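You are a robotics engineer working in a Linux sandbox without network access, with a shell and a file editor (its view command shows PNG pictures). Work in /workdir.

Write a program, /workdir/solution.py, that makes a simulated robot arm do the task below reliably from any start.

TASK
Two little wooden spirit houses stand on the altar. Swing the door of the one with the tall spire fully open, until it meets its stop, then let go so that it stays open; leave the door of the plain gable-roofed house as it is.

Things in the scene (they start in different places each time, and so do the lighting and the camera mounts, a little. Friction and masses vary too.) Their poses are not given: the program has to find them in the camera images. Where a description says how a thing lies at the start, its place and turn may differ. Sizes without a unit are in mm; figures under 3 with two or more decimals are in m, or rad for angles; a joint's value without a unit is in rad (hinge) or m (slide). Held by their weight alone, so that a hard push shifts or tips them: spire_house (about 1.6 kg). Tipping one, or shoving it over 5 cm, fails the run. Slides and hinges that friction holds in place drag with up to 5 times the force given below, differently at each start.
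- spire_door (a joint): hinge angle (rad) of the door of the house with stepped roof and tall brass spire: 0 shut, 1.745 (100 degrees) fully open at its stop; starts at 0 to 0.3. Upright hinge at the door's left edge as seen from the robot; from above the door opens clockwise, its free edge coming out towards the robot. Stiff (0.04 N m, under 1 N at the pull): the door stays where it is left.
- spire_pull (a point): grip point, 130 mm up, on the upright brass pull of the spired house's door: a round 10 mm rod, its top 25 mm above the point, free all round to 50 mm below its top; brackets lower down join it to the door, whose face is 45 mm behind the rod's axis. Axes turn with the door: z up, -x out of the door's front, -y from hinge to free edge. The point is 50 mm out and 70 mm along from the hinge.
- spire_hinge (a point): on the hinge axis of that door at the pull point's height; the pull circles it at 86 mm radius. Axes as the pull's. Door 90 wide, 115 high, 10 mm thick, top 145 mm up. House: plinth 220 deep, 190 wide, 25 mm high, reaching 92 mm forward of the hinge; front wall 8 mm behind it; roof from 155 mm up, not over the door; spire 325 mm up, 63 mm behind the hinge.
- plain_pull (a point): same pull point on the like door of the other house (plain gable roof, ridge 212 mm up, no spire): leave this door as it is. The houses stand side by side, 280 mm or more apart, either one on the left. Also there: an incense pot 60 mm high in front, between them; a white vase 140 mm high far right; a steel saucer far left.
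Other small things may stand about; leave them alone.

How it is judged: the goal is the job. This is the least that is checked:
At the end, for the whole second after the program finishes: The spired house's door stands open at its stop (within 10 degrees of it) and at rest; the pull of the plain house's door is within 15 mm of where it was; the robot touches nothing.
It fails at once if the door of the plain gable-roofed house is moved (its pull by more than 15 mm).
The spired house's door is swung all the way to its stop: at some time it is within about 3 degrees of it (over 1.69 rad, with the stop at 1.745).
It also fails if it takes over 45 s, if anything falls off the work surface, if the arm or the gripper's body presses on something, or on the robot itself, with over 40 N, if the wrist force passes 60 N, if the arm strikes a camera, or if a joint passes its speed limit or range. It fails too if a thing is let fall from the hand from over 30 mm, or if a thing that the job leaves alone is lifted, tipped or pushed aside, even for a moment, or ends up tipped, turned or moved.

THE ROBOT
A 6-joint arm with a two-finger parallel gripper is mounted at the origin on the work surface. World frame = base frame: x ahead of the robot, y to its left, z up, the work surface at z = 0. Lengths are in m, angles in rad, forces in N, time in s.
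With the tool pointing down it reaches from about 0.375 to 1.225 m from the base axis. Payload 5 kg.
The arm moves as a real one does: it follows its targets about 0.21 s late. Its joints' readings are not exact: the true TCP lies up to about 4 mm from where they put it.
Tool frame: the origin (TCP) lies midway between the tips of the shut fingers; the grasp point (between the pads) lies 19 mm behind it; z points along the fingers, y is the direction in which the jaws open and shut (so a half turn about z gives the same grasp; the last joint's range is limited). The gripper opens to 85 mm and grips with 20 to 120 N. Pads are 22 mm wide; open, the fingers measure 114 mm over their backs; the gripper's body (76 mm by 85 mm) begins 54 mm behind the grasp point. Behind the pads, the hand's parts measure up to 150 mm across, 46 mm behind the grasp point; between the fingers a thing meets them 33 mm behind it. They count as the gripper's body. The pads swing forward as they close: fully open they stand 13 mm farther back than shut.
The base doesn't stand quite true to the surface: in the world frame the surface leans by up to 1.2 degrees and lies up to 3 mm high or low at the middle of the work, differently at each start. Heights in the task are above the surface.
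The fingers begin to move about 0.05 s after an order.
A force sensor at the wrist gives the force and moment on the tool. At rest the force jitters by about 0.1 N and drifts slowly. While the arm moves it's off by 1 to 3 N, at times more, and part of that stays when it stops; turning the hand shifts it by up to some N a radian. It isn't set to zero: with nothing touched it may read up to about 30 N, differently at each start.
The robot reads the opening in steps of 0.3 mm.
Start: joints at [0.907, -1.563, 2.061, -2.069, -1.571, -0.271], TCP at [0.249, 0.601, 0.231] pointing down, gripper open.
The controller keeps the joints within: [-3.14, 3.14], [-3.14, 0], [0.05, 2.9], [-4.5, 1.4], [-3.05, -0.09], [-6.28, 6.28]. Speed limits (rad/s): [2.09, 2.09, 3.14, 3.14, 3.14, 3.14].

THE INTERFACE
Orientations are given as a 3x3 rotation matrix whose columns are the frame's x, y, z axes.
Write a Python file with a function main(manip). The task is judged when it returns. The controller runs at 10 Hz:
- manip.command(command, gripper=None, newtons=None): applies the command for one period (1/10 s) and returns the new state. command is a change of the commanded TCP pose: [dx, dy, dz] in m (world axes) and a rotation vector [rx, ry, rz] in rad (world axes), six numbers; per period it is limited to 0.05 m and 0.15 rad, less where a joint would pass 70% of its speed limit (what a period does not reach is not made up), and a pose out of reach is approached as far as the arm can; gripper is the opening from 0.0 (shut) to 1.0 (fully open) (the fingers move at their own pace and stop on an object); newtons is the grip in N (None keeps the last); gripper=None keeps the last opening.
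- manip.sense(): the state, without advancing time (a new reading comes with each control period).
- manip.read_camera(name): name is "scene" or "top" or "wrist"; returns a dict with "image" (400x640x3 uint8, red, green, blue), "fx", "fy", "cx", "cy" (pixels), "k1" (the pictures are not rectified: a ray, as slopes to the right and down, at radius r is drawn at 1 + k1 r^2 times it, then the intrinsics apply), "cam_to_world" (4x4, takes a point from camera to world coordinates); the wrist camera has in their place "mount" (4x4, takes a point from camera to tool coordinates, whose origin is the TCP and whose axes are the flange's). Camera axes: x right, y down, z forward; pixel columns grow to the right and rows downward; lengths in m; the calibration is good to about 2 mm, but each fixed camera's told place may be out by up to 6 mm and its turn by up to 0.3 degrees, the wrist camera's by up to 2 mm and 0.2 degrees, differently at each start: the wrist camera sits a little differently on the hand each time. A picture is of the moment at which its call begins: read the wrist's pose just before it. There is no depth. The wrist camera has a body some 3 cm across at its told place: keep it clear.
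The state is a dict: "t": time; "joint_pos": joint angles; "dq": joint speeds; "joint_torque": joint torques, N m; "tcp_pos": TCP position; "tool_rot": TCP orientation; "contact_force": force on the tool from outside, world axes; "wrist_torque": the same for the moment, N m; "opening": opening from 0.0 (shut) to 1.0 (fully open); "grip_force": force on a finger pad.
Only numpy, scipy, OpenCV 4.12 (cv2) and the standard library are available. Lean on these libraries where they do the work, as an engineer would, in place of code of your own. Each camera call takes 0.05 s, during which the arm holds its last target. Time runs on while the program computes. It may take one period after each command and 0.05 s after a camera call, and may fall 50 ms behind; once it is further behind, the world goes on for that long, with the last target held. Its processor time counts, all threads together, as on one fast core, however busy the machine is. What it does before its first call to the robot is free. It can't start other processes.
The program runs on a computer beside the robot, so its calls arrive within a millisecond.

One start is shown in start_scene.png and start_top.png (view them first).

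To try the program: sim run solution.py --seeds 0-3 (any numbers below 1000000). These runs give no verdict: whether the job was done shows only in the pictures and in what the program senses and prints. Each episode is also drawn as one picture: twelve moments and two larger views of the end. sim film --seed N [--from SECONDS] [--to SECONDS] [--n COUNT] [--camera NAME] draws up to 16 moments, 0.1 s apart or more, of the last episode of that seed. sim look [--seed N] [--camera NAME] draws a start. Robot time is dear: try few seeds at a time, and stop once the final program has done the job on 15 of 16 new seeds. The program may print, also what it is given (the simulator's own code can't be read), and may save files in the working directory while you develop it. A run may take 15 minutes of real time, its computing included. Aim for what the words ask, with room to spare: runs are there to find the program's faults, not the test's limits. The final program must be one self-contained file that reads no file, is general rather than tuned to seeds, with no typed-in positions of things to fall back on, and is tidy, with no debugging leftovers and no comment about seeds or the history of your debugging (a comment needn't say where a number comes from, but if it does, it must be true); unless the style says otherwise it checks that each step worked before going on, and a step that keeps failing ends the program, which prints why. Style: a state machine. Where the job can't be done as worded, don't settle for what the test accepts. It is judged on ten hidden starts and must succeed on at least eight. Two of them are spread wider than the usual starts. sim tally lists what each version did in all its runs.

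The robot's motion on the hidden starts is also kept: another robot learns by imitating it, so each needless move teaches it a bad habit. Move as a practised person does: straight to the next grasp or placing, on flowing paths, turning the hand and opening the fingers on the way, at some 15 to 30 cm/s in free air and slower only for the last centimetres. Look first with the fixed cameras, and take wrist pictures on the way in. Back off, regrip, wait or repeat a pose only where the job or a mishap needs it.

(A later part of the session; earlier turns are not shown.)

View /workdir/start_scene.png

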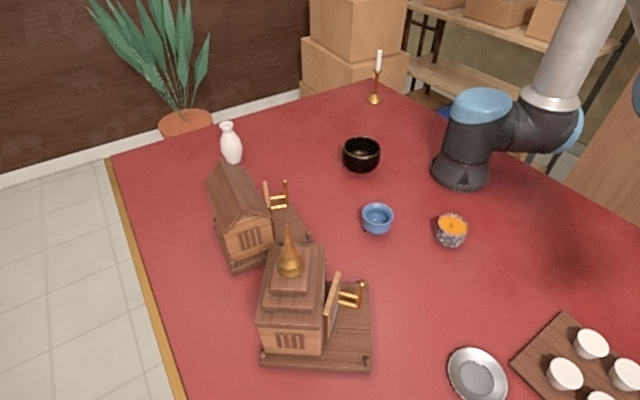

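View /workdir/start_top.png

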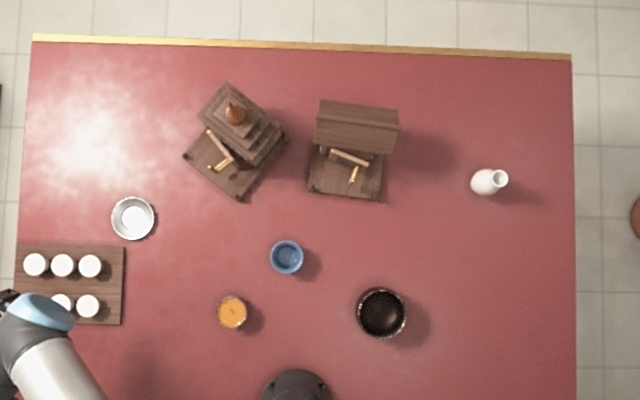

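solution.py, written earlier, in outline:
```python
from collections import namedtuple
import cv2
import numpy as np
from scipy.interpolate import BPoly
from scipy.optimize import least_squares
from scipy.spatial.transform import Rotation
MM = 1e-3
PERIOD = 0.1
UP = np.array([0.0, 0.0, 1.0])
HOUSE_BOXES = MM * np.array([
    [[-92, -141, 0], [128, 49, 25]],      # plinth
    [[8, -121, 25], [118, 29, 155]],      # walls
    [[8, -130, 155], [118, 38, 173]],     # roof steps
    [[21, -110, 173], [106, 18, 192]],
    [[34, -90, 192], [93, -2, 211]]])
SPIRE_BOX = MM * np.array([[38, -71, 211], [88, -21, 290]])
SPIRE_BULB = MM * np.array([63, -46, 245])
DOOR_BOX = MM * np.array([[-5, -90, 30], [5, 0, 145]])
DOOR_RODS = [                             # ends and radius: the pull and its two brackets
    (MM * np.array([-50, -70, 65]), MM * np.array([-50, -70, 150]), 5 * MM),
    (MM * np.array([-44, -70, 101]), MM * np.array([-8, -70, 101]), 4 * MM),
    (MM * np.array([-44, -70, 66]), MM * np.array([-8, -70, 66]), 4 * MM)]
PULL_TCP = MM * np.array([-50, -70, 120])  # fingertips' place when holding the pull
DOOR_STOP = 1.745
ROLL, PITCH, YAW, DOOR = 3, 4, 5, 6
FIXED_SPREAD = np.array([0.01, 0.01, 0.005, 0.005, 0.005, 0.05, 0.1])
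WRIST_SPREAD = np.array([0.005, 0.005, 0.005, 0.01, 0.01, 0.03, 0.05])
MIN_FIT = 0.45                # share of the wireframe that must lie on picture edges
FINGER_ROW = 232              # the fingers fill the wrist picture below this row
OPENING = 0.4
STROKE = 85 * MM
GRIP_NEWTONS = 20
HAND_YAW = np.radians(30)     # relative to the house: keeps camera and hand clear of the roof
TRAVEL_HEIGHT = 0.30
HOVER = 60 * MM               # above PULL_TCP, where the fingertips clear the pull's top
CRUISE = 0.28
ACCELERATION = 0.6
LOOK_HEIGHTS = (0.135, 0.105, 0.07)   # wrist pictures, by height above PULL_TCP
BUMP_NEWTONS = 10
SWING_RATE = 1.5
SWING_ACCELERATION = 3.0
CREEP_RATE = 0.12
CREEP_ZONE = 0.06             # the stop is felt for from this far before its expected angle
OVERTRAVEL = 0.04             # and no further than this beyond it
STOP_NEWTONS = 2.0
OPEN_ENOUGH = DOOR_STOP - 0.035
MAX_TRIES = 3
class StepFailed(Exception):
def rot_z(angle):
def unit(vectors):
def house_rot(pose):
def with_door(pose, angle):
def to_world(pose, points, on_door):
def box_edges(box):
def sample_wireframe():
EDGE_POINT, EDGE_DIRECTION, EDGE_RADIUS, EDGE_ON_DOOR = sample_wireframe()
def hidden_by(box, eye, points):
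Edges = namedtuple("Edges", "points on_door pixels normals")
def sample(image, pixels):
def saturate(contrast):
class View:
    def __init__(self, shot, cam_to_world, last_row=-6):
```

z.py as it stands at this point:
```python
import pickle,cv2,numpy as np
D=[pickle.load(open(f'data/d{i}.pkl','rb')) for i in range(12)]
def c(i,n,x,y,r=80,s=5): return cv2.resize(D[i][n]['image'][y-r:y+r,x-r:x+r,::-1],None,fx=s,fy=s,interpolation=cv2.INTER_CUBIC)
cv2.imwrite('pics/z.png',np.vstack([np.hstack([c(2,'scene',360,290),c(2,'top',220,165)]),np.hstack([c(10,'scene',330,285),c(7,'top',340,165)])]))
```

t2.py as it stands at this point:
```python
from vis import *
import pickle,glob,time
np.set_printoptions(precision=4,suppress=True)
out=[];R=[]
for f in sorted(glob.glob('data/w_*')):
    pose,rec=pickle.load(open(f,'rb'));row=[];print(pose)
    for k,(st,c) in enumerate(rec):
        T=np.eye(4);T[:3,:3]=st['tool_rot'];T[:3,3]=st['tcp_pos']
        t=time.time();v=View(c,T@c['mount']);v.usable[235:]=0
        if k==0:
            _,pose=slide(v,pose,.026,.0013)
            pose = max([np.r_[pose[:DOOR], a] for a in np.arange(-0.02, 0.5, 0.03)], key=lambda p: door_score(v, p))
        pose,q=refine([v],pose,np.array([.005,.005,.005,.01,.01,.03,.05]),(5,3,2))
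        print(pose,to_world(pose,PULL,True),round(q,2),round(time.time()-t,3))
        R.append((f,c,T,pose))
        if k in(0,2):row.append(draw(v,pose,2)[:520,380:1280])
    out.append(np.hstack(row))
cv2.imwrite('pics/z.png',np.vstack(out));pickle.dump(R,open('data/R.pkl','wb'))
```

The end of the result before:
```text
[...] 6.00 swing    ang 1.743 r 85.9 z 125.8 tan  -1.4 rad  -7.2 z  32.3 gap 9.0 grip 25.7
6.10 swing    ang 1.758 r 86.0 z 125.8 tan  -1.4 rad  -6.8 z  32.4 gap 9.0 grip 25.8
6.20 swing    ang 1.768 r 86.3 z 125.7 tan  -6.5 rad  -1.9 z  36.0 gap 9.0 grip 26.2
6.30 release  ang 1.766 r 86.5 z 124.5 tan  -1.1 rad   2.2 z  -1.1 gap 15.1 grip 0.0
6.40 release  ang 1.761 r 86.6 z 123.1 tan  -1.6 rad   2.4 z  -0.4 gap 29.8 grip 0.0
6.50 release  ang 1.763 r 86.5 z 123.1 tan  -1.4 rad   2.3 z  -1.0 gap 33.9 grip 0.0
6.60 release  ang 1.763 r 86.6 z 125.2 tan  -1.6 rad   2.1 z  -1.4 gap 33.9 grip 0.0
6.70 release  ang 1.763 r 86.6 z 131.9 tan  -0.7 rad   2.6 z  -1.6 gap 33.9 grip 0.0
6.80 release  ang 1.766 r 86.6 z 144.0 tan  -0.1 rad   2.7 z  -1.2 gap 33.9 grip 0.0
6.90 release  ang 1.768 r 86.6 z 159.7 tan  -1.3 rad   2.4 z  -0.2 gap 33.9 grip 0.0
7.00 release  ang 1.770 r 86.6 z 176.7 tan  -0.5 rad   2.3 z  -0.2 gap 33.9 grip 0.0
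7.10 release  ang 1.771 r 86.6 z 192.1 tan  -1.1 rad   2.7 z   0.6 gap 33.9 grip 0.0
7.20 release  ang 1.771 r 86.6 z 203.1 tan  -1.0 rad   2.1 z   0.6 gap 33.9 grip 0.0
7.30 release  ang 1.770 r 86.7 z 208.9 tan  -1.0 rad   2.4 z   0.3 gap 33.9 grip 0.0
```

```bash
cd /workdir; cat > t3.py <<'E'
from solution import *
import pickle,glob
np.set_printoptions(precision=3,suppress=True,linewidth=200)
A=np.arange(-.05,.5,.025)
BR=np.vstack([np.linspace(a,b,12) for a,b,_ in DOOR_RODS])
TOP=np.linspace([0,-.005,.145],[0,-.085,.145],12)
cases=[]
for i in range(12):
    d=pickle.load(open(f'data/d{i}.pkl','rb'));t,s=[View(d[n],d[n]['cam_to_world']) for n in('top','scene')]
    cases.append((f'top{i}',t,find_house(t,s)[0]))
for k,(f,c,T,p) in enumerate(pickle.load(open('data/R.pkl','rb'))):
    if k%4 in(0,2):cases.append((f'w{k}',View(c,T@c['mount'],232),p))
im=np.full((5*200,4*400,3),255,np.uint8)
for j,(n,v,p) in enumerate(cases):
    S=[]
    for a in A:
        q=with_door(p,a);e=v.edges(q)
        S.append([saturate(v.contrast(select(e,e.on_door),1).max(1)).mean(),sample(v.yellow,v.project(to_world(q,BR,True))[None]).mean()*5,sample(v.features[...,0].copy(),v.project(to_world(q,TOP,True))[None]).mean()*.5])
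    S=np.array(S);S-=S.min(0);print(n,p[DOOR].round(3),A[S.argmax(0)],A[(S[:,0]+S[:,1]).argmax()])
    o=np.array([j%4*400,j//4*200+190])
    for c,col in enumerate([(255,0,0),(0,160,255),(0,150,0)]): cv2.polylines(im,[np.int32(o+np.c_[(A+.05)*700,-S[:,c]*400])],False,col,2)
    cv2.putText(im,n,(int(o[0]+300),int(o[1]-160)),0,.7,(0,0,0))
cv2.imwrite('pics/z.png',im)
E
python3 t3.py
```

View /workdir/pics/z.png

```text
top0 0.161 [0.15 0.15 0.15] 0.15000000000000002
top1 0.004 [-0.025  0.     0.   ] -0.025
top2 -0.004 [0.125 0.125 0.175] 0.125
top3 0.056 [ 0.025 -0.05   0.075] 0.02500000000000001
top4 0.026 [0.175 0.075 0.15 ] 0.05
top5 0.235 [0.2   0.175 0.275] 0.175
top6 0.043 [ 0.05  -0.05   0.025] -0.025
top7 0.138 [ 0.075 -0.025  0.175] 0.0
top8 0.122 [0.075 0.025 0.125] 0.05
top9 0.122 [0.075 0.    0.125] 0.075
top10 0.199 [0.225 0.15  0.2  ] 0.15000000000000002
top11 0.04 [0.075 0.125 0.175] 0.10000000000000002
w0 0.135 [0.125 0.075 0.175] 0.125
w2 0.142 [0.15  0.15  0.175] 0.15000000000000002
w4 -0.026 [-0.025 -0.05   0.025] -0.025
w6 -0.024 [-0.025 -0.025  0.025] -0.025
w8 0.21 [0.2   0.1   0.225] 0.2
w10 0.192 [0.2   0.175 0.225] 0.175
w12 0.143 [0.15  0.1   0.175] 0.125
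w14 0.132 [0.125 0.1   0.175] 0.125
```

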